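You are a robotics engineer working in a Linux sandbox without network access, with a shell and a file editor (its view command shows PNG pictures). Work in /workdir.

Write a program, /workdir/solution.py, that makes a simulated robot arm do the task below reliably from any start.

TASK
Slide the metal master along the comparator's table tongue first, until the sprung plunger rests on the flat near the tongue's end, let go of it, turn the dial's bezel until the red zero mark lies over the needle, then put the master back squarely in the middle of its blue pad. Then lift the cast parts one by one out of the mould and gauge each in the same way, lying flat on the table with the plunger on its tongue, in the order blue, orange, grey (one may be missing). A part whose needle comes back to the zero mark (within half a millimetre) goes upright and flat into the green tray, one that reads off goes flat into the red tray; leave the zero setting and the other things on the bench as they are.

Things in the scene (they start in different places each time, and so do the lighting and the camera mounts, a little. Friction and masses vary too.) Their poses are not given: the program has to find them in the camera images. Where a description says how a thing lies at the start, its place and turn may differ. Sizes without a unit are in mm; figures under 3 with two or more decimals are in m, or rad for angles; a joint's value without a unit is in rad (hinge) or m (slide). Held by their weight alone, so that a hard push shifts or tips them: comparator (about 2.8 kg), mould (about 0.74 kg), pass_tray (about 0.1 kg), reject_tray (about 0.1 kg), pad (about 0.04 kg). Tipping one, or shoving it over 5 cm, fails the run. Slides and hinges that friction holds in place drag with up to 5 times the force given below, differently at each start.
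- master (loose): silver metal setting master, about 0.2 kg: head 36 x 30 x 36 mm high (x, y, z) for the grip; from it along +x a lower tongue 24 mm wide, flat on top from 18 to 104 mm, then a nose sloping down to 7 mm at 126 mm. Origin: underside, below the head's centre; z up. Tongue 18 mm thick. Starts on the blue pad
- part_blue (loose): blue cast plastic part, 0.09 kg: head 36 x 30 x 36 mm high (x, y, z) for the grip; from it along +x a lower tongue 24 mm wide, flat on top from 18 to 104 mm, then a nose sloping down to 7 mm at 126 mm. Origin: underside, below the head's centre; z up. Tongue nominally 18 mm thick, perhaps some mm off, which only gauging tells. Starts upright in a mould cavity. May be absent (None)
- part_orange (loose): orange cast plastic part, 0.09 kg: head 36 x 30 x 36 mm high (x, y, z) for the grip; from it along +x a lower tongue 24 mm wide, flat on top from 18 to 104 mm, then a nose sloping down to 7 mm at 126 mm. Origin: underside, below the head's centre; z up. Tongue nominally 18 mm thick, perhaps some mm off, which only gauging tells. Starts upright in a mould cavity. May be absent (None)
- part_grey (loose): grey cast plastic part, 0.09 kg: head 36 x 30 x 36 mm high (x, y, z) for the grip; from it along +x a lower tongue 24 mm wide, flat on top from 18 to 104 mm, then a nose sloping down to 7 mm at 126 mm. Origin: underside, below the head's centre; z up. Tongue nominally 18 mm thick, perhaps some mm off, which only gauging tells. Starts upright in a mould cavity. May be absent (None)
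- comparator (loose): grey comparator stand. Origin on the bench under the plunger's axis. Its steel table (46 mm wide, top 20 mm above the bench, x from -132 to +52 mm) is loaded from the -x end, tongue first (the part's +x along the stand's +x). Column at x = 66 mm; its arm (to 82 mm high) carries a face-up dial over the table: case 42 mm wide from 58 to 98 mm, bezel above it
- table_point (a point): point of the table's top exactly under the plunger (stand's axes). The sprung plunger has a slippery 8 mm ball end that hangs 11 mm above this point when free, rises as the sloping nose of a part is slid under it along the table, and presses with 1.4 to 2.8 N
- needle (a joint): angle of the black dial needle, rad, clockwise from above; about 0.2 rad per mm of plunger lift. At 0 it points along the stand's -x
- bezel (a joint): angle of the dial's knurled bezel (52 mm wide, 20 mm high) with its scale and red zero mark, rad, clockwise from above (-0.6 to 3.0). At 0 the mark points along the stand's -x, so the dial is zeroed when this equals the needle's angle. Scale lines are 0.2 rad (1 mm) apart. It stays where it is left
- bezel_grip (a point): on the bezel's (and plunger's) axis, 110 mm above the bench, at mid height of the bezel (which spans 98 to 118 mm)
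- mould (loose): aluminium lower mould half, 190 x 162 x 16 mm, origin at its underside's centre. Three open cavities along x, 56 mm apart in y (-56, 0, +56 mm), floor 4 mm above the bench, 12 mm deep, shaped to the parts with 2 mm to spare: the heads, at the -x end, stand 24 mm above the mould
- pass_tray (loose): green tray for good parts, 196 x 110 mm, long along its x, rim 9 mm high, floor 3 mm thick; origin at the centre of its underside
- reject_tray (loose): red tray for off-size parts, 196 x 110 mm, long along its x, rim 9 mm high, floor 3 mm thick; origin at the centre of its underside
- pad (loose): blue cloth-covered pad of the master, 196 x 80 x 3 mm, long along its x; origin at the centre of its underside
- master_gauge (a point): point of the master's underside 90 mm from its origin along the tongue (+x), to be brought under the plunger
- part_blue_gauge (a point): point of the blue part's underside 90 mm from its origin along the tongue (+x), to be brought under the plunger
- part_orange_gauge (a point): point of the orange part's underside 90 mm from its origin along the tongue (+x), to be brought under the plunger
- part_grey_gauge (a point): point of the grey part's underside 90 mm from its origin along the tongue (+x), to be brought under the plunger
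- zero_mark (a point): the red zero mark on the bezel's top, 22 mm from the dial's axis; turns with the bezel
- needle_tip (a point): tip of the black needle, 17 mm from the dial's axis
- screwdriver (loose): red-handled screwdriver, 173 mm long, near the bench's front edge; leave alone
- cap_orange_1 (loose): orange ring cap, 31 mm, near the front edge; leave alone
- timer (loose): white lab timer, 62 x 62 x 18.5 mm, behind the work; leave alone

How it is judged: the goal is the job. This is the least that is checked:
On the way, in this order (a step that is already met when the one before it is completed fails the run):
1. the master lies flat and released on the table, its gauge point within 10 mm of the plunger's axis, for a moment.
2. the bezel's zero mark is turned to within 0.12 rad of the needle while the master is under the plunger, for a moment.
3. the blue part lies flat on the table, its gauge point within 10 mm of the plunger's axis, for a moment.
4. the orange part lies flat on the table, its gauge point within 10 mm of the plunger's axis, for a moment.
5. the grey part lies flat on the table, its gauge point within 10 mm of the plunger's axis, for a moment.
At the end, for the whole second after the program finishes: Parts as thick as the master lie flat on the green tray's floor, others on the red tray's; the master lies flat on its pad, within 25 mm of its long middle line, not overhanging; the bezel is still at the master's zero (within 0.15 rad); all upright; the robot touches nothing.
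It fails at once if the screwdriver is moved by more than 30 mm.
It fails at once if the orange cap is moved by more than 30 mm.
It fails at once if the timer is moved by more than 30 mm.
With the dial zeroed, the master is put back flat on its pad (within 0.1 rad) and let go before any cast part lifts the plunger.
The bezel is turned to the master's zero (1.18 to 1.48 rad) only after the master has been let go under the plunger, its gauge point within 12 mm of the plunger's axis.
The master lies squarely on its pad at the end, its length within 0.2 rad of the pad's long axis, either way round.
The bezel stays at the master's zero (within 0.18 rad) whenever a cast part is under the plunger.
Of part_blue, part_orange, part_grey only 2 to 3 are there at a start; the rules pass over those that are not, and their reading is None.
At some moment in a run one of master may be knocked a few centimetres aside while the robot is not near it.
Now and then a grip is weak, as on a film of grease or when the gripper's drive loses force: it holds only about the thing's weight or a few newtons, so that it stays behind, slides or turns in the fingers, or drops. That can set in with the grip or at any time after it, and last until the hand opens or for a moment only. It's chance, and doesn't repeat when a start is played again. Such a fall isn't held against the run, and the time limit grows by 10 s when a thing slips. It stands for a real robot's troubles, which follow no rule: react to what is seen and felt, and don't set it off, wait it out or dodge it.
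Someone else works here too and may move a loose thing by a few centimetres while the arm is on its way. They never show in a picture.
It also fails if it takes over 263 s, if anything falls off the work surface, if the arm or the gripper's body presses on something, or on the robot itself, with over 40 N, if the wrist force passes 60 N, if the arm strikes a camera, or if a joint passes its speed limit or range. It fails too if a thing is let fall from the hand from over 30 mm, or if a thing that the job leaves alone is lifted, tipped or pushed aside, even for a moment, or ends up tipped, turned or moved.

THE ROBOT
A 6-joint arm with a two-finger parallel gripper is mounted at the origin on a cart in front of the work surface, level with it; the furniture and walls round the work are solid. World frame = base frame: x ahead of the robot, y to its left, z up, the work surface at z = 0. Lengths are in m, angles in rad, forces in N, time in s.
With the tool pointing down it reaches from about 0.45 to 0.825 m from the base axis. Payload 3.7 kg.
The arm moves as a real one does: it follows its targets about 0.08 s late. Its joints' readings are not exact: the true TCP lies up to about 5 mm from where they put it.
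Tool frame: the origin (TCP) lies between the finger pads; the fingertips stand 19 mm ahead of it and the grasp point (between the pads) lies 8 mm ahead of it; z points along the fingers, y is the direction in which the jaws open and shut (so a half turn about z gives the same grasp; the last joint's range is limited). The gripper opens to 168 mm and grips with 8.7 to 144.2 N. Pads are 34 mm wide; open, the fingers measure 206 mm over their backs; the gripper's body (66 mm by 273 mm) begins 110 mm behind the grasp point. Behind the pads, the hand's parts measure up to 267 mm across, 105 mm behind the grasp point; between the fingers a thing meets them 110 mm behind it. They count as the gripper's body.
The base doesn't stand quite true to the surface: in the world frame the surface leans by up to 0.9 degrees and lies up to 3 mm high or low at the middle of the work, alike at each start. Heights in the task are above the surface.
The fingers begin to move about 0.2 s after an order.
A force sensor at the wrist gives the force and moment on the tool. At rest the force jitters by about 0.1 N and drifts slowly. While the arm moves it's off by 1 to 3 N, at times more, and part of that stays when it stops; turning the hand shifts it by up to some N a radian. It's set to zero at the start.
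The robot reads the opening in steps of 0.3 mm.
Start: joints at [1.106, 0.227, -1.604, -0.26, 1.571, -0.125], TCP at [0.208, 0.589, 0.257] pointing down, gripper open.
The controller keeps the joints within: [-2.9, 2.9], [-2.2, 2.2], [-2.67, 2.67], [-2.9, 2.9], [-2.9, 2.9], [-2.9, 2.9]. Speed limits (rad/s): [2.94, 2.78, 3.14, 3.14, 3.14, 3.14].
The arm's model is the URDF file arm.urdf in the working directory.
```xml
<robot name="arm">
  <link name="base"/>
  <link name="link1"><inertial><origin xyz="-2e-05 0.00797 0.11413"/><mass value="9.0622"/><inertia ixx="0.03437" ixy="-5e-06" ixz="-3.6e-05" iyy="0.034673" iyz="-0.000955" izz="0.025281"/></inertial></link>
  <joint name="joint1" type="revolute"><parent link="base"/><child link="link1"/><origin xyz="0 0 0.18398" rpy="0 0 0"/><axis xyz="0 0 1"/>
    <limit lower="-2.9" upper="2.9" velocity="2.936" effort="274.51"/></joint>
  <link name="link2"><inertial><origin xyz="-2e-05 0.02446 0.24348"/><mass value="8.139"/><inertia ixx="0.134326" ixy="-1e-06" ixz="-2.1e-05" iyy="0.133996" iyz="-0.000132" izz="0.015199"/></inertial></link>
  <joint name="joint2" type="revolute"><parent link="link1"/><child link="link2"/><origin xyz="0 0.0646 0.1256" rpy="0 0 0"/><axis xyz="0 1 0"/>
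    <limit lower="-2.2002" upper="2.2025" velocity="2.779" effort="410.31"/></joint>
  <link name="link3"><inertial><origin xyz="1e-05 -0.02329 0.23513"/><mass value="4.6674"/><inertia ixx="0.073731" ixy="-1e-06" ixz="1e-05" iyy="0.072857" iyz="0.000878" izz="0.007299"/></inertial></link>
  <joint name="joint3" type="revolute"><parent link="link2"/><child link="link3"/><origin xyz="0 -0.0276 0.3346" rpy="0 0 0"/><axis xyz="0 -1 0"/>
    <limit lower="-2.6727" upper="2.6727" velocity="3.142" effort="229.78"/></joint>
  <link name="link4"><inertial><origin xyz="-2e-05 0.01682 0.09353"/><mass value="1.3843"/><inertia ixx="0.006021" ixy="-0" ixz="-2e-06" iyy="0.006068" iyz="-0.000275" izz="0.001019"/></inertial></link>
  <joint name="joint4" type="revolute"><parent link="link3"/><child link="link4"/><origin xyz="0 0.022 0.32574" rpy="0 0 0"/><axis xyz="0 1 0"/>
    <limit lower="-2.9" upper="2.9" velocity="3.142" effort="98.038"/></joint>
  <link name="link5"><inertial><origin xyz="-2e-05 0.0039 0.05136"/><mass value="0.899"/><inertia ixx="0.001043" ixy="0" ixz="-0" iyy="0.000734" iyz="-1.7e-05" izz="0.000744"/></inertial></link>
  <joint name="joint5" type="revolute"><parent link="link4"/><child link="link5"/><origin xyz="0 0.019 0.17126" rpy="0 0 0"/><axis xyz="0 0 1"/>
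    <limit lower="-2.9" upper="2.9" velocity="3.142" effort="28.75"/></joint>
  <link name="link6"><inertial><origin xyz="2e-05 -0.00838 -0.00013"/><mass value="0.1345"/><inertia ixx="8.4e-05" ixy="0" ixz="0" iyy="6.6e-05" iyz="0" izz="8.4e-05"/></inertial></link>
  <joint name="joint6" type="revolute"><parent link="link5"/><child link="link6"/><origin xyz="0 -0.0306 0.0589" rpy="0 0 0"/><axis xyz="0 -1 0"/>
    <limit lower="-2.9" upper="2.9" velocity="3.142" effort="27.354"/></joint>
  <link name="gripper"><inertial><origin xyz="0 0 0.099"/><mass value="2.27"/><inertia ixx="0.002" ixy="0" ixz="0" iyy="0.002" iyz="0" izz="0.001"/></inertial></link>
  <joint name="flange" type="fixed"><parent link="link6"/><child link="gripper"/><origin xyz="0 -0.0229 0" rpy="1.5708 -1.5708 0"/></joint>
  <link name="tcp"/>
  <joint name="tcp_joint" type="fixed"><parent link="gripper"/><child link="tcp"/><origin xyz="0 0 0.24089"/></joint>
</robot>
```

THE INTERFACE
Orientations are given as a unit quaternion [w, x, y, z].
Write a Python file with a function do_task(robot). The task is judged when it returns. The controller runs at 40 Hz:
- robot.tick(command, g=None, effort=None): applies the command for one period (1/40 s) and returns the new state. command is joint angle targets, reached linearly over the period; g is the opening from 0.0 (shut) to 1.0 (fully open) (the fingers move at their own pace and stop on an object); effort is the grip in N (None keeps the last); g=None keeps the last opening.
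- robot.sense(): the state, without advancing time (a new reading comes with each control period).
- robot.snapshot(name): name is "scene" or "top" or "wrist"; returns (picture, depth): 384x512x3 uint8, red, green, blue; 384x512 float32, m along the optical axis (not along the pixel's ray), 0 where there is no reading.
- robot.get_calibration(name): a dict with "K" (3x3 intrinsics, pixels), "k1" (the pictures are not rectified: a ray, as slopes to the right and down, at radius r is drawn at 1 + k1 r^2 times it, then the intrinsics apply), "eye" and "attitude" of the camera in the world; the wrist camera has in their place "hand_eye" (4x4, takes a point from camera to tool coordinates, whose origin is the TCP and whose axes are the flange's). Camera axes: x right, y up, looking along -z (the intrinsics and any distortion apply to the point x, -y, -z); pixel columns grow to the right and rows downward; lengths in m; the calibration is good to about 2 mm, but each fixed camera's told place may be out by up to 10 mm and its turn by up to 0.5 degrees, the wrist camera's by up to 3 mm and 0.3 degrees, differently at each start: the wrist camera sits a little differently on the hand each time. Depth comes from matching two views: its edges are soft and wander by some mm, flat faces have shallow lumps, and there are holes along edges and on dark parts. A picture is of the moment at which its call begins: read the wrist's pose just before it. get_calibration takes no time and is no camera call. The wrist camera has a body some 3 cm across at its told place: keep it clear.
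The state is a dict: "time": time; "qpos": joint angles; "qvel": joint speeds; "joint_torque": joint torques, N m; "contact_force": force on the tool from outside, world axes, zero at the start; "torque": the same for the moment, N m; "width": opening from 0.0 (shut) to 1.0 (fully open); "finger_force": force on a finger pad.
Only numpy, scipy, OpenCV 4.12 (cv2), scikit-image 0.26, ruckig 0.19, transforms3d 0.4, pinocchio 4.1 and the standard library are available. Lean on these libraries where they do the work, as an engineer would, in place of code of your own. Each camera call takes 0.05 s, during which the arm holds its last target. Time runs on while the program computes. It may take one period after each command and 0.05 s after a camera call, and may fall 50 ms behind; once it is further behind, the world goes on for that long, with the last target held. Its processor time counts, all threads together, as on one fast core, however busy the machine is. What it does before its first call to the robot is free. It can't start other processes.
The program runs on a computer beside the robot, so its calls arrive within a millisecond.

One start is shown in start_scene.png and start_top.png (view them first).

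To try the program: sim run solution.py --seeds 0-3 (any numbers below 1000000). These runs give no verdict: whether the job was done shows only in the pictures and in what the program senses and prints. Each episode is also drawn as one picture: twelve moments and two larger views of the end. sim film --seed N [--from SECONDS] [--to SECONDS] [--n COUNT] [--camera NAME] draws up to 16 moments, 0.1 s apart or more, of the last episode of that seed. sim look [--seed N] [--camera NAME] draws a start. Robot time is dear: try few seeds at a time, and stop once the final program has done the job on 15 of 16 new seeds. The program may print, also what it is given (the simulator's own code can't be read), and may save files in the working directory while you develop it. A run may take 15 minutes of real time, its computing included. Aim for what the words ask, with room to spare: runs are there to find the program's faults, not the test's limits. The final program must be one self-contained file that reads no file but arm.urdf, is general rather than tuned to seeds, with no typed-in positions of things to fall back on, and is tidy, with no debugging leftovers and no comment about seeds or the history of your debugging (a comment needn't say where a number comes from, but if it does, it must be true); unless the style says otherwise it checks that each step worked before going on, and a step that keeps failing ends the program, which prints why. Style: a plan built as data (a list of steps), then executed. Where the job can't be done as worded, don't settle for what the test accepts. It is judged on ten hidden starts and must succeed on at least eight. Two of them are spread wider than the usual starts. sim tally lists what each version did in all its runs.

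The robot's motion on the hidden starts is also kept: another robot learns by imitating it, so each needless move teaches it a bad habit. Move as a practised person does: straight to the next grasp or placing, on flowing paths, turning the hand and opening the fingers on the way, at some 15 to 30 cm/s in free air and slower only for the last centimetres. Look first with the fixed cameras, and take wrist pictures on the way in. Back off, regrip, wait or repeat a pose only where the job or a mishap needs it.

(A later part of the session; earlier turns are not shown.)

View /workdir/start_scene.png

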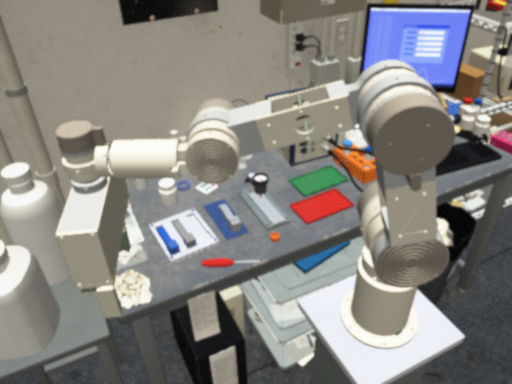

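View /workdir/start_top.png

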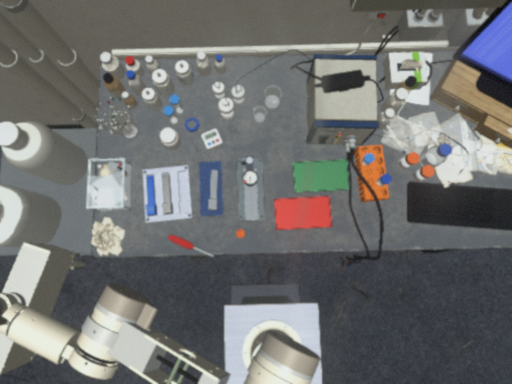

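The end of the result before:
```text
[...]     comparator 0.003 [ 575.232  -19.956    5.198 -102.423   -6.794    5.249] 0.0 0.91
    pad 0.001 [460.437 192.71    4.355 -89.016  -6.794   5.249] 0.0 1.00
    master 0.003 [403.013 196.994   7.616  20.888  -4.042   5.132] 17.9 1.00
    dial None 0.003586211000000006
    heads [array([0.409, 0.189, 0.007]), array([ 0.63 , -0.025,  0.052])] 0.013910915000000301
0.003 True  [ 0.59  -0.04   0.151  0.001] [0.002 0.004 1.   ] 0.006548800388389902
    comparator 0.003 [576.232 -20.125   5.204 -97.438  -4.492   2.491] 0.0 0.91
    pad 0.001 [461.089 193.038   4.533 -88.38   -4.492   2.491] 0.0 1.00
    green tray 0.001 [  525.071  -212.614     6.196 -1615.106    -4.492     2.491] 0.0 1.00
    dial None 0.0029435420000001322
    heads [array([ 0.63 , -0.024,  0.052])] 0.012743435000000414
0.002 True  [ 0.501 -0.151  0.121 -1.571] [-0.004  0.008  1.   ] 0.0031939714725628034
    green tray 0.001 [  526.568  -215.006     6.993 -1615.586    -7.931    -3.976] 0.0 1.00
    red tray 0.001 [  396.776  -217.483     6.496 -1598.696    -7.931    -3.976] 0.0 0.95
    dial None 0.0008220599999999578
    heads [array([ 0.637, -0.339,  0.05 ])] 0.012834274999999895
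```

```bash
cd /workdir; cat > dev/t.py <<'E'
import sys;sys.path.insert(0,'.');sys.path.insert(0,'dev')
from sv import *
fs=sorted(glob.glob('data/p0_*'))
lf=S.locate_fixture
def L(v,f,g,*a):
    r=lf(v,f,g,*a)
    if f is FACES_FROM_AFAR['mould']:
        m=match_faces(v,f,g,*a);print(g[:2,3],m[:2,3],'%.2f'%yaw_of(m),r[0][:2,3],'%.3f'%yaw_of(r[0]),r[1])
        if len(ims)<8: ims.append(((v.face_mask(frame(.53,.35),f[0],grid(.18,.001))+1)*127).astype('u1')[::-1,::-1])
    return r
S.locate_fixture=L;ims=[]
for i in (8,9,12,13):
    print(i);j=Job(Fake(pickle.load(open(fs[i],'rb'))));j.survey(None)
out,log=pickle.load(open('data/p1.pkl','rb'))
j=Job(Fake(pickle.load(open(fs[3],'rb'))));j.survey(None);sc=j.scene;im2=[]
for s,im,cal in out[4:11]:
    j.robot.d={'state':s,'wrist':im};v=j.look()
    if sc.track(v,'comparator') and len(im2)<8:
        xy=grid(.030,1/6000)
        h,c=v.sample(sc.poses['comparator'],np.dstack([xy,0*xy[...,0]+.113]));im2.append((c[::-1,::-1,0]*v.tint[0]).astype('u1'))
        hh=h[170:191,170:191];print(np.nanpercentile(hh,[50,90])*1e3,np.nanmedian(h[200:250,160:200])*1e3, im2[-1][170:190,170:190].min(),im2[-1][220:260,170:190].min(),im2[-1][100,180])
cv2.imwrite('o.png',np.vstack([np.hstack(ims[2:7]),np.hstack(im2[-5:])]))
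E
python dev/t.py
```

View /workdir/o.png

```text
8
[ 0.474 -0.582] [ 0.474 -0.588] 1.48 [ 0.475 -0.586] 1.455 0.5423728813559322
[ 0.474 -0.636] [ 0.474 -0.586] 1.40 [ 0.474 -0.583] 1.451 0.5251396648044693
[0.462 0.372] [0.445 0.366] -0.09 [0.448 0.366] -0.117 0.9846153846153847
9
[0.552 0.366] [0.529 0.377] 0.00 [0.531 0.376] -0.030 0.8055555555555556
12
[ 0.492 -0.582] [ 0.503 -0.582] 1.48 [ 0.499 -0.578] 1.458 0.5691489361702128
[ 0.492 -0.636] [ 0.503 -0.58 ] 1.48 [ 0.5   -0.579] 1.460 0.5654450261780105
[ 0.51  -0.534] [ 0.499 -0.579] 1.40 [ 0.498 -0.577] 1.456 0.5572916666666666
[0.57  0.384] [0.548 0.384] 0.00 [0.546 0.381] -0.035 1.0
13
[0.564 0.354] [0.553 0.365] -0.09 [0.55  0.364] -0.062 0.8444444444444444
[0.564 0.342] [0.547 0.342] 0.00 [0.544 0.342] 0.008 0.9707317073170731
[nan nan] nan 0 0 0
[nan nan] nan 0 0 0
[112.832 113.58 ] 107.90911900451437 55 131 245
[112.902 113.438] 107.83042074546944 58 124 245
[112.316 113.356] 107.69240836456692 73 184 246
[112.369 113.211] 107.86130982221303 59 147 244
[112.684 113.283] 107.72739708957235 55 168 246
numpy/lib/_nanfunctions_impl.py:1406: RuntimeWarning: All-NaN slice encountered
  return _nanquantile_unchecked(
/workdir/dev/t.py:21: RuntimeWarning: All-NaN slice encountered
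  hh=h[170:191,170:191];print(np.nanpercentile(hh,[50,90])*1e3,np.nanmedian(h[200:250,160:200])*1e3, im2[-1][170:190,170:190].min(),im2[-1][220:260,170:190].min(),im2[-1][100,180])
```

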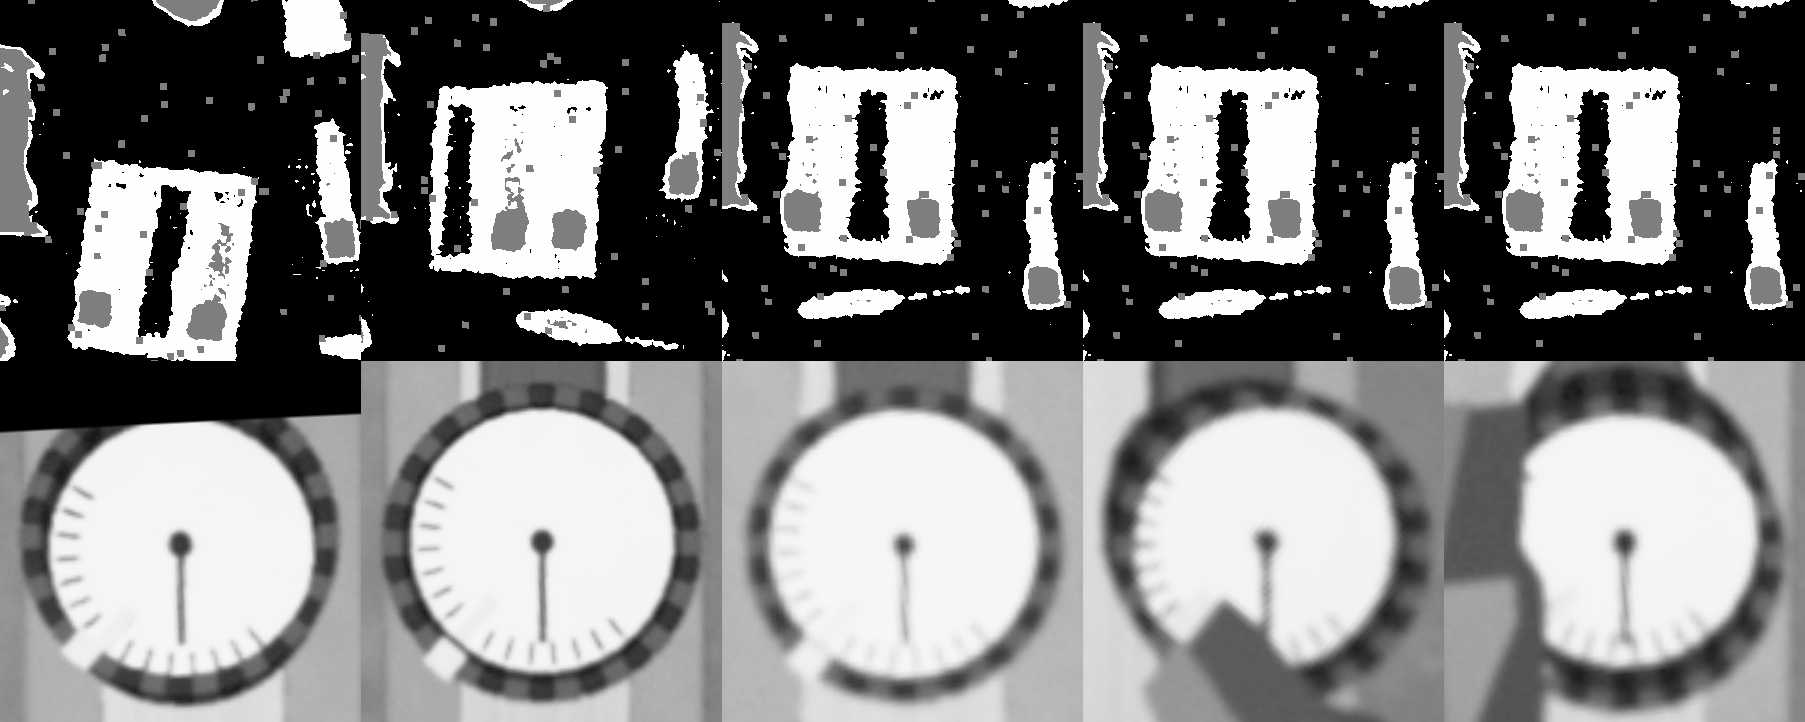

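```bash
cd /workdir; PYTHONPATH=dev python - <<'E'
from ed import Ed
with Ed() as rep:
    rep.between('''    xy = polar(np.arange(4, 15.5, 0.5))''','def measure_camera_shift','''    colour, hidden = colours(polar(np.arange(7, 15.5, 0.5)), NEEDLE_TOP)
    needle = peak(np.where(hidden, 0, white - colour[..., 0]), 0.08 * white)
    colour, hidden = colours(polar(np.arange(23, 26, 0.5)), BEZEL_TOP)
    mark = peak(np.where(hidden, 0, colour[..., 0] - colour[..., 1]), 0.25 * white)
    return None if needle is None or mark is None else (needle, mark)


''')
    rep('''    xy = grid(6 * MM, 0.25 * MM)
''','''    def peak(samples, least):
        profile = samples.mean(axis=0)
        weights = np.maximum(profile - profile.max() / 2, 0)
        if profile.max() < least or np.ptp(angles[weights > 0]) > 0.4:
            return None
        return np.average(angles, weights=weights)

    angles = np.radians(np.arange(-135, 225, 0.5))
    xy = grid(6 * MM, 0.25 * MM)
''')
    rep('''    angles = np.radians(np.arange(-135, 225, 1.0))
''','')
E
OMP_NUM_THREADS=1 python dev/w.py | grep dial
cat > dev/wrap.py <<'E'

# ---- development wrapper
import pickle as _pk, time as _tm, traceback as _tb, builtins as _b
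_do_task=do_task
class _Rec:
    def __init__(s,r): s.r=r;s.log=[];s.pics=[];s.ev=[];s.last=r.sense();s.job=None;s.fault=None
    def tick(s,q,g=None,effort=None):
        if s.fault: g,effort=s.fault(s,g,effort)
        s.last=s.r.tick(q,g,effort);s.log.append((q,g,effort,s.last));return s.last
    def sense(s): s.last=s.r.sense();return s.last
    def snapshot(s,n):
        st=s.r.sense();p=s.r.snapshot(n);s.pics.append((n,st,p,dict(s.job.scene.poses) if s.job and s.job.scene else None));return p
    def get_calibration(s,n): return s.r.get_calibration(n)
def do_task(robot):
    global print
    r=_Rec(robot);r.fault=globals().get('_FAULT')
    def print(*a): _b.print('%6.2f'%r.last['time'],*a);r.ev.append((r.last['time'],a))
    init=Job.__init__
    def I(s,*a): init(s,*a);r.job=s
    Job.__init__=I
    ch=Job.choose
    def C(s,n,p):
        g,pl=ch(s,n,p);r.ev.append((r.last['time'],('choose',n,g)))
        if g.turn or g.opening<.036: print('  grip',n,np.round(g,3))
        return g,pl
    Job.choose=C
    try:_do_task(r)
    except Exception: _b.print(_tb.format_exc())
    cal={n:robot.get_calibration(n) for n in ('top','wrist')};key='%d_%d'%tuple(np.round(cal['top']['eye'][:2]*1e4))
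    _b.print('log',key)
    _pk.dump(dict(log=r.log,pics=r.pics,ev=r.ev,cal=cal,hand_eye=r.job.hand_eye,poses=r.job.scene and r.job.scene.poses,thick=r.job.scene and r.job.scene.thickness),open('data/r_%s.pkl'%key,'wb'))
    if r.job.scene: _b.print({k:round(float(v)*1e3,1) for k,v in r.job.scene.thickness.items()})
E
cat > dev/run.sh <<'E'
#!/bin/bash
cd /workdir; cat solution.py dev/wrap.py $2 > dev/cur.py; sim run dev/cur.py --seeds $1
E
chmod +x dev/run.sh; time dev/run.sh 0
```

```text
    dial None 0.000998700000000019
    dial None 0.0008255100000000848
    dial None 0.0008917999999999981
    dial None 0.0008252300000000101
    dial None 0.0007908910000000713
    dial None 0.0008153600000000427
    dial (np.float64(-0.009364358391612827), np.float64(0.707123413348452)) 0.0033736509999999775
    dial (np.float64(-0.005568475525399789), np.float64(0.6959164575833402)) 0.0027818210000001287
    dial (np.float64(-0.007643028906602648), np.float64(0.7011224527003432)) 0.002679601000000087
    dial None 0.0024730109999997474
    dial None 0.0034366009999997615
    dial None 0.001055051000000251
seed 0: ran (2.58 s, 0.18 s of it while the program computed)
  peaks (forces smoothed over 0.04 s; joint_speed as a share of its limit): {'wrist_N': 0.04, 'joint_speed': 0.0}
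  printed:
      0.00 gauge master: there is no room for the hand to move the master part
      0.53 gauge master: there is no room for the hand to move the master part
      0.78 gauge master: there is no room for the hand to move the master part
      1.03 gauge master: there is no room for the hand to move the master part
      1.28 gauge master: there is no room for the hand to move the master part
      1.28 stopping: gauge master failed 5 times
    log 3343_973
    {'master': 18.0, 'blue': 18.0, 'orange': 18.0, 'grey': 18.0}
seed 0 drawn, picture: /workdir/pics/film_34_0.png
1 run

real	0m10.516s
user	0m0.030s
sys	0m0.021s
```

```bash
cd /workdir; PYTHONPATH=dev python - <<'E'
from ed import Ed
with Ed() as rep:
    rep('''        others = self.scene.solids(without=name)
        others = others[others[:, 2] > places[0][2, 3] + 12 * MM]
''','''        others = np.vstack([self.scene.solid(other) for other in PARTS if other in self.scene.poses and other != name])
''')
E
time dev/run.sh 0
```

```text
seed 0: ran (11.41 s, 0.36 s of it while the program computed)
  peaks (forces smoothed over 0.04 s; joint_speed as a share of its limit): {'wrist_N': 23.11, 'joint_speed': 0.28}
  printed:
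      5.97 gauge master: the hand met something with 25 N
      7.81 gauge master: the hand met something with 26 N
      8.58 gauge master: the hand met something with 26 N
      9.33 gauge master: the hand met something with 27 N
     10.11 gauge master: the hand met something with 27 N
     10.11 stopping: gauge master failed 5 times
    log 3343_973
    {'master': 18.0, 'blue': 18.0, 'orange': 18.0, 'grey': 18.0}
seed 0 drawn, picture: /workdir/pics/film_35_0.png
1 run

real	0m19.611s
user	0m0.040s
sys	0m0.011s
```

```bash
cd /workdir; cat > dev/lg.py <<'E'
import sys;sys.path.insert(0,'.')
from solution import *
import pickle
np.set_printoptions(precision=1,suppress=True,linewidth=200)
d=pickle.load(open('data/r_%s.pkl'%sys.argv[1],'rb'));a,b,k=float(sys.argv[2]),float(sys.argv[3]),int(sys.argv[4])
for q,g,e,s in d['log'][::k]:
    if a<=s['time']<=b:
        c=to_vector(hand_pose(q));m=to_vector(hand_pose(s['qpos']))
        print('%.2f'%s['time'],c[:3]*1e3,'%.2f'%c[3],c[4:]*1e3,(m-c)[:3]*1e3,'F',s['contact_force'],'w %.1f/%.1f f %.1f'%(s['width']*168,g*168,s['finger_force']))
ims=[]
for n,s,p,poses in d['pics']:
    if n=='wrist' and a<=s['time']<=b:
        im=p[0][:290,:,::-1].copy();cv2.putText(im,'%.2f'%s['time'],(5,20),0,.7,(0,255,255),2);ims.append(im)
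ims=ims[:24]
while len(ims)%4:ims.append(0*ims[0])
if ims:cv2.imwrite('o.png',np.vstack([np.hstack(ims[i:i+4]) for i in range(0,len(ims),4)]))
E
python dev/lg.py 3343_973 0 8 3
```

View /workdir/o.png

```text
Traceback (most recent call last):
  File "/workdir/dev/lg.py", line 5, in <module>
    d=pickle.load(open('data/r_%s.pkl'%sys.argv[1],'rb'));a,b,k=float(sys.argv[2]),float(sys.argv[3]),int(sys.argv[4])
ModuleNotFoundError: No module named 'program'
```

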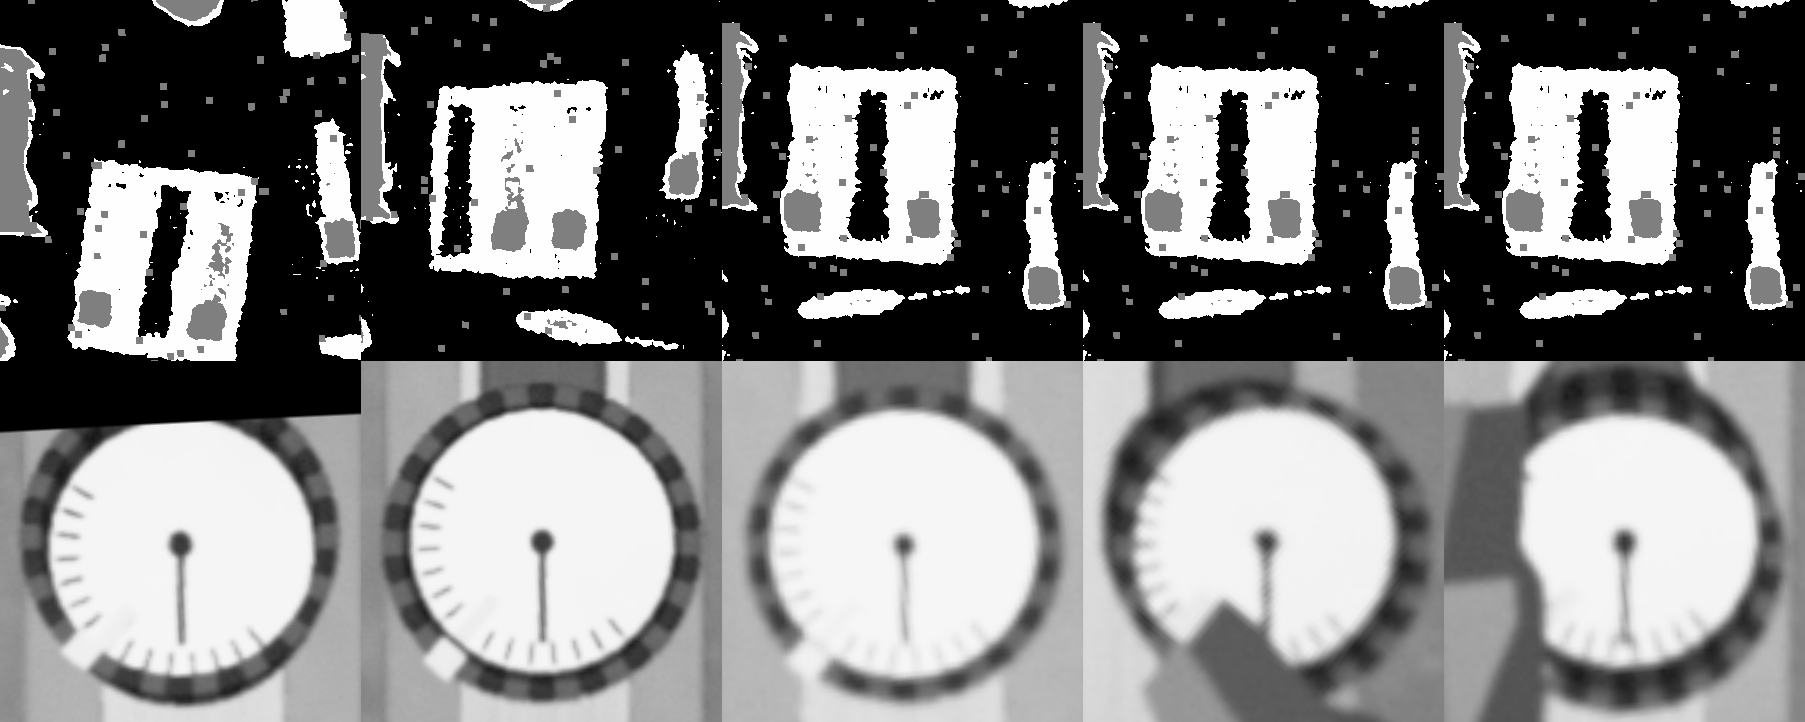

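```bash
cd /workdir; sed -i 's/^import pickle$/import pickle,solution;sys.modules["program"]=solution/' dev/lg.py; python dev/lg.py 3343_973 0 8 3
```

View /workdir/o.png

```text
0.35 [208.1 588.9 257. ] 1.23 [-1.1  0.6] [-0.  0.  0.] F [0.  0.1 0. ] w 168.0/44.0 f 0.0
0.42 [208.3 588.5 256.9] 1.23 [-1.1  0.6] [-0.2  0.4  0.1] F [-0.1  0.1  0. ] w 168.0/44.0 f 0.0
0.50 [209.3 586.5 256.5] 1.22 [-1.1  0.6] [-1.3  2.   0.3] F [-0.4  0.5  0.3] w 168.0/44.0 f 0.0
0.57 [211.7 581.9 255.5] 1.19 [-1.1  0.6] [-3.   4.7  0.5] F [-1.2  1.7 -0.4] w 164.5/44.0 f 0.0
0.65 [215.7 573.9 253.8] 1.14 [-1.1  0.5] [-5.   8.2  0.8] F [-1.   2.3  0.4] w 154.7/44.0 f 0.0
0.72 [221.6 562.4 251. ] 1.07 [-1.   0.5] [-6.9 11.8  1.6] F [-1.6  0.8  0.1] w 143.6/44.0 f 0.0
0.80 [228.9 547.9 247.1] 0.98 [-1.   0.5] [-8.6 15.   2.9] F [-1.2  1.7 -0.3] w 131.9/44.0 f 0.0
0.88 [237.3 531.4 241.8] 0.89 [-0.9  0.5] [-9.5 17.1  4.6] F [-0.6  0.8 -0.3] w 120.1/44.0 f 0.0
0.95 [246.1 514.1 235.3] 0.80 [-0.9  0.5] [-9.8 18.   6.5] F [-0.7 -0.4 -0.3] w 108.4/44.0 f 0.0
1.02 [255.  496.7 227.5] 0.71 [-0.8  0.4] [-9.5 18.   8.4] F [1.8 0.8 0.6] w 96.7/44.0 f 0.0
1.10 [263.8 479.4 218.6] 0.63 [-0.8  0.4] [-9.2 17.9 10.1] F [ 0.4 -0.1  0.3] w 84.9/44.0 f 0.0
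1.18 [272.6 462.  208.8] 0.55 [-0.7  0.4] [-9.  17.9 11.2] F [ 0.4 -0.8  0.6] w 73.5/44.0 f 0.0
1.25 [281.5 444.6 198.3] 0.47 [-0.7  0.4] [-9.  17.9 11.8] F [-0.   0.   0.4] w 61.8/44.0 f 0.0
1.32 [290.3 427.2 187.4] 0.41 [-0.6  0.3] [-9.  17.9 12.2] F [-0.6  0.  -0.2] w 50.1/44.0 f 0.0
1.40 [299.1 409.8 176.3] 0.34 [-0.6  0.3] [-9.1 17.9 12.3] F [ 0.3  1.2 -0.4] w 45.3/44.0 f 0.0
1.48 [308.  392.4 165.2] 0.28 [-0.6  0.3] [-9.1 17.8 12.3] F [0.5 0.1 0.3] w 44.4/44.0 f 0.0
1.55 [316.8 375.1 154.1] 0.23 [-0.5  0.3] [-9.  17.8 12.2] F [0.2 0.5 0.2] w 44.1/44.0 f 0.0
1.68 [325.6 357.7 143. ] 0.18 [-0.5  0.2] [-4.3  7.4  5.8] F [ 2.5 -6.2 -3.5] w 44.1/44.0 f 0.0
1.75 [334.4 340.3 132.2] 0.14 [-0.4  0.2] [-7.5 15.7 11.3] F [-0.5  3.2  1.7] w 44.1/44.0 f 0.0
1.82 [343.1 323.  121.8] 0.10 [-0.5  0.3] [-8.3 19.7 13.5] F [0.  1.6 1.5] w 44.1/44.0 f 0.0
1.90 [351.4 305.7 112.1] 0.07 [-0.7  0.6] [-8.6 19.  11.9] F [ 0.8 -0.6 -0.4] w 44.1/44.0 f 0.0
1.98 [359.5 288.4 103.5] 0.05 [-1.   1.1] [-8.3 18.1 10.1] F [ 0.5 -1.3 -0.6] w 44.1/44.0 f 0.0
2.05 [367.2 271.3  96.1] 0.03 [-1.5  1.8] [-7.9 17.7  8.5] F [ 1.8 -0.3 -0.4] w 44.1/44.0 f 0.0
2.12 [374.7 254.2  90. ] 0.02 [-2.1  2.6] [-7.8 17.5  6.9] F [-0.2 -0.2 -0.4] w 44.1/44.0 f 0.0
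2.20 [381.8 238.   85.2] 0.01 [-2.8  3.4] [-7.4 16.7  5.3] F [-0.5 -1.  -0.5] w 44.1/44.0 f 0.0
2.27 [387.8 223.9  81.6] 0.01 [-3.4  4.2] [-6.4 14.5  4. ] F [ 1.4 -0.6 -0.2] w 44.1/44.0 f 0.0
2.35 [392.5 212.7  79.2] 0.01 [-3.9  4.9] [-4.8 11.1  2.8] F [ 1.1 -1.6 -0.9] w 44.1/44.0 f 0.0
2.42 [395.7 205.1  77.8] 0.01 [-4.3  5.4] [-3.   7.2  1.8] F [ 1.1 -1.8 -0.9] w 44.1/44.0 f 0.0
2.50 [397.5 200.7  77. ] 0.01 [-4.5  5.6] [-1.4  3.6  1.2] F [ 0.8 -2.1 -0.6] w 44.1/44.0 f 0.0
2.62 [398.3 198.9  76.6] 0.01 [-4.6  5.8] [0.  0.5 0.7] F [ 0.9 -1.2 -0.3] w 44.1/44.0 f 0.0
2.70 [399.3 198.3  76. ] 0.01 [-4.6  5.8] [-0.8  1.   1.2] F [ 0.5 -0.1  0. ] w 44.1/44.0 f 0.0
2.77 [400.7 198.   74.2] 0.01 [-4.6  5.8] [-1.9  1.3  2.4] F [ 0.1 -0.3 -0.2] w 44.1/44.0 f 0.0
2.85 [401.6 197.8  70.5] 0.01 [-4.6  5.8] [-1.4  1.3  4.4] F [ 0.4 -0.8  0.9] w 44.1/44.0 f 0.0
2.92 [401.7 197.7  65.3] 0.01 [-4.6  5.8] [0.2 1.1 6.3] F [ 1.4 -0.6  0.7] w 44.1/44.0 f 0.0
3.00 [401.6 197.7  59.4] 0.01 [-4.6  5.8] [1.1 1.  7.1] F [ 0.6 -1.2  0.9] w 44.1/44.0 f 0.0
3.08 [401.6 197.7  53.4] 0.01 [-4.6  5.8] [0.7 0.7 6.5] F [0.6 0.1 0.3] w 44.1/44.0 f 0.0
3.15 [401.6 197.7  47.9] 0.01 [-4.6  5.8] [0.1 0.6 5.4] F [ 0.6 -0.5 -0.5] w 44.1/44.0 f 0.0
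3.23 [401.5 197.6  43.5] 0.01 [-4.6  5.8] [-0.3  0.5  3.7] F [ 0.5 -1.  -0.2] w 44.1/44.0 f 0.0
3.30 [401.5 197.6  41. ] 0.01 [-4.6  5.8] [-0.8  0.3  1.2] F [ 0.5 -0.6 -1. ] w 44.1/44.0 f 0.0
3.38 [401.5 197.6  40. ] 0.01 [-4.6  5.8] [-1.2  0.1 -0.9] F [-0.  -0.8 -1.3] w 44.1/44.0 f 0.0
3.45 [401.5 197.6  39.8] 0.01 [-4.6  5.8] [-0.9  0.1 -1.3] F [ 0.1 -0.5 -0.6] w 44.1/0.0 f 0.0
3.52 [401.5 197.6  39.8] 0.01 [-4.6  5.8] [-0.2  0.1 -0.5] F [ 0.5 -0.3 -0.3] w 44.1/0.0 f 0.0
3.60 [401.5 197.6  39.8] 0.01 [-4.6  5.8] [0.3 0.2 0.3] F [ 0.2 -0.3 -0.2] w 42.8/0.0 f 0.0
3.67 [401.5 197.6  39.8] 0.01 [-4.6  5.8] [0.5 0.2 0.7] F [ 0.3 -0.3 -0.1] w 34.2/0.0 f 0.0
3.75 [401.5 197.6  39.8] 0.01 [-4.6  5.8] [0.5 0.2 0.7] F [0.6 0.1 0.6] w 29.8/0.0 f 59.9
3.83 [401.5 197.6  40. ] 0.01 [-4.6  5.8] [0.5 0.2 0.5] F [0.6 0.2 1.1] w 29.8/0.0 f 59.9
3.90 [401.5 197.6  41.5] 0.01 [-4.6  5.8] [ 0.5  0.1 -1. ] F [ 1.1 -0.4 -0.6] w 29.8/0.0 f 59.9
3.98 [401.5 197.6  45.4] 0.01 [-4.6  5.8] [-0.6 -0.2 -4.6] F [ 1.  -0.3 -1. ] w 29.8/0.0 f 59.9
4.05 [401.5 197.6  51.2] 0.01 [-4.6  5.8] [-2.4 -0.8 -8.4] F [-0.2 -0.6 -3.8] w 29.8/0.0 f 59.9
4.12 [401.6 196.9  57.9] 0.01 [-4.6  5.8] [-2.6 -0.2 -9.2] F [ 0.2 -1.1 -2.9] w 29.8/0.0 f 59.9
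4.25 [401.8 194.4  64. ] 0.01 [-4.6  5.8] [ 0.3  2.2 -2.6] F [ 1.7 -0.2  1.8] w 29.8/0.0 f 59.9
4.33 [402.2 188.8  68.3] 0.01 [-4.6  5.8] [-0.5  5.8 -3.7] F [-0.7  0.9 -2.6] w 29.8/0.0 f 59.9
4.40 [402.9 179.3  70.2] 0.00 [-4.6  5.8] [-0.9 10.1 -2.1] F [-0.5  1.8 -1.6] w 29.8/0.0 f 59.9
4.47 [403.9 165.9  70.5] -0.01 [-4.6  5.8] [-0.2 14.4  0.8] F [ 1.   2.2 -1. ] w 29.8/0.0 f 59.9
4.55 [405.2 149.3  70.5] -0.02 [-4.6  5.8] [-0.5 17.6  1.3] F [ 1.3  2.1 -1.6] w 29.8/0.0 f 59.9
4.62 [406.6 130.7  70.5] -0.03 [-4.6  5.8] [-1.5 19.4  0.3] F [ 0.9  0.  -2.1] w 29.8/0.0 f 59.9
4.70 [408.1 111.3  70.5] -0.04 [-4.6  5.8] [-1.9 19.8 -0.2] F [ 0.  -1.  -1.7] w 29.8/0.0 f 59.9
4.78 [409.6  91.8  70.5] -0.05 [-4.6  5.8] [-1.8 19.5 -0.2] F [-0.2 -1.3 -1.5] w 29.8/0.0 f 59.9
4.90 [411.1  72.4  70.5] -0.06 [-4.6  5.8] [-0.6  7.6  0.2] F [ 1.2 -7.4 -1.5] w 29.8/0.0 f 59.9
4.97 [412.6  53.1  70.6] -0.07 [-4.6  5.7] [-1.1 15.9  0.2] F [ 0.6  2.  -1.5] w 29.8/0.0 f 59.9
5.05 [414.1  35.2  70.8] -0.08 [-4.5  5.5] [-1.8 18.5 -0.3] F [ 0.1  0.6 -2.3] w 29.8/0.0 f 59.9
5.12 [415.5  19.8  71.3] -0.09 [-4.4  5. ] [-1.7 15.6 -0.6] F [-1.1 -1.5 -2.7] w 29.8/0.0 f 59.9
5.20 [416.6   8.   71.9] -0.09 [-4.3  4.3] [-1.5 10.9 -0.8] F [ 1.1 -3.4 -2. ] w 29.8/0.0 f 59.9
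5.28 [417.5   0.2  72.6] -0.09 [-4.1  3.7] [-1.8  6.2 -1.1] F [ 0.4 -3.1 -2. ] w 29.8/0.0 f 59.9
5.35 [418.  -4.  73.] -0.09 [-4.   3.3] [-1.5  2.2 -1.1] F [ 0.5 -2.3 -1.3] w 29.8/0.0 f 59.9
5.47 [418.2  -5.6  73.1] -0.09 [-4.  3.] [-0.6 -0.5 -0.3] F [ 0.5 -1.  -1.4] w 29.8/0.0 f 59.9
5.55 [418.8  -6.   72.6] -0.09 [-4.3  2.5] [-0.9  0.   0.4] F [ 0.4 -0.5 -1.2] w 29.8/0.0 f 59.9
5.62 [419.3  -6.1  70.9] -0.10 [-4.5  2.1] [-0.5  0.2  2.2] F [ 0.1 -0.3 -1.2] w 29.8/0.0 f 59.9
5.70 [419.3  -6.1  68. ] -0.10 [-4.5  2.1] [0.8 0.2 4.2] F [ 0.3 -0.5 -0.8] w 29.8/0.0 f 59.9
5.78 [419.3  -6.1  64.8] -0.10 [-4.5  2.1] [1.6 0.2 4.8] F [ 1.  -0.9 -0.6] w 29.8/0.0 f 59.9
5.85 [419.3  -6.1  62.1] -0.10 [-4.5  2.1] [0.7 0.3 3.4] F [ 0.7 -0.7 -1.9] w 29.8/0.0 f 59.9
5.92 [420.1  -6.2  60.4] -0.10 [-4.5  2.1] [-1.1  0.7  0.9] F [ 0.4 -0.5 -1.8] w 29.8/0.0 f 59.9
6.00 [418.9  -5.5  59.6] -0.09 [-3.9  5.4] [ 0.8 -0.1 -0. ] F [-5.6  1.1 25.2] w 29.8/0.0 f 59.9
6.08 [418.8  -5.5  60.1] -0.09 [-3.9  5.4] [ 1.8 -0.3 -0.4] F [ 2.  -0.4 12.7] w 29.8/0.0 f 59.9
6.15 [418.2  -5.4  61.5] -0.09 [-3.9  5.4] [ 1.4 -0.2 -1.7] F [ 1.1 -0.5  1. ] w 29.8/0.0 f 59.9
6.22 [417.7  -5.3  62.9] -0.09 [-3.9  5.4] [ 0.5 -0.  -2.4] F [ 0.3 -0.9 -2.1] w 29.8/0.0 f 59.9
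6.30 [417.5  -5.3  63.4] -0.09 [-3.9  5.4] [-0.   0.1 -1.2] F [-0.4 -0.7 -1.9] w 29.8/0.0 f 59.9
6.51 [417.5  -5.2  63.4] -0.09 [-3.9  5.4] [ 0.4 -0.   0.5] F [ 0.3 -0.6 -1.6] w 30.1/0.0 f 12.0
6.58 [417.6  -4.3  63.4] -0.09 [-3.9  5.4] [ 0.1 -0.9  0.2] F [ 0.4 -0.8 -1.6] w 30.1/0.0 f 12.0
6.66 [417.9  -1.3  63.3] -0.09 [-3.9  5.4] [-0.4 -3.2  0. ] F [ 0.9 -1.3 -1.6] w 30.1/0.0 f 12.0
6.73 [418.6   5.   63.3] -0.09 [-4.   5.4] [-1.3 -6.7 -0.4] F [ 0.  -2.2 -1.8] w 30.1/0.0 f 12.0
6.81 [419.7  15.2  63.3] -0.09 [-4.   5.4] [ -1.9 -10.8  -0.4] F [ 0.2 -3.  -2. ] w 30.1/0.0 f 12.0
6.88 [421.1  28.5  63.2] -0.09 [-4.1  5.5] [ -1.9 -14.   -0.2] F [ 0.9 -2.1 -0.5] w 30.1/0.0 f 12.0
6.96 [422.7  43.7  63.1] -0.09 [-4.2  5.6] [ -2.  -15.8  -0.1] F [-0.  -1.8 -1.2] w 30.1/0.0 f 12.0
7.03 [424.3  59.6  63. ] -0.09 [-4.3  5.6] [ -2.1 -16.1  -0. ] F [ 1.  -1.7 -1.3] w 30.1/0.0 f 12.0
7.11 [426.   74.8  63. ] -0.09 [-4.4  5.7] [ -2.1 -15.1  -0.1] F [ 0.3  0.2 -1.1] w 30.1/0.0 f 12.0
7.18 [427.4  88.1  62.9] -0.09 [-4.5  5.7] [ -2.1 -12.8  -0.2] F [ 0.2  0.8 -1.1] w 30.1/0.0 f 12.0
7.26 [428.4  98.3  62.7] -0.09 [-4.6  5.8] [-2.  -9.1 -0.3] F [ 0.4  1.4 -2. ] w 30.1/0.0 f 12.0
7.33 [429.1 104.7  61.8] -0.09 [-4.6  5.8] [-1.7 -4.8  0.3] F [ 0.9  1.1 -1.4] w 30.1/0.0 f 12.0
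7.41 [429.4 107.7  59.4] -0.09 [-4.6  5.8] [-1.4 -1.3  1.8] F [ 0.   1.6 -1.3] w 30.1/0.0 f 12.0
7.48 [429.5 108.6  55.4] -0.09 [-4.6  5.8] [-0.3  0.4  4.3] F [ 0.9  0.2 -0.3] w 29.8/0.0 f 12.0
7.56 [429.5 108.7  50.6] -0.09 [-4.6  5.8] [0.9 0.6 6. ] F [ 1.2  0.  -0.6] w 29.8/0.0 f 12.0
7.63 [429.4 108.7  45.6] -0.09 [-4.6  5.8] [1.2 0.2 6. ] F [ 0.6 -0.5 -1.4] w 29.8/0.0 f 12.0
7.71 [429.4 108.6  41.2] -0.09 [-4.6  5.8] [ 0.7 -0.1  4.7] F [-0.1  0.1  0.6] w 29.8/0.0 f 12.0
7.78 [429.4 108.6  38.3] -0.09 [-4.6  5.8] [ 0.2 -0.3  2.5] F [0.3 0.1 0.1] w 29.8/0.0 f 12.0
7.86 [429.6 108.3  39.7] -0.09 [-4.3  6.8] [ 0.5 -0.  -1.5] F [ 2.4 -0.3 24.4] w 30.1/0.0 f 12.0
7.93 [429.4 108.4  40.5] -0.09 [-4.3  6.8] [ 0.2 -0.2 -2.6] F [1.  0.2 0.3] w 29.8/0.0 f 12.0
```

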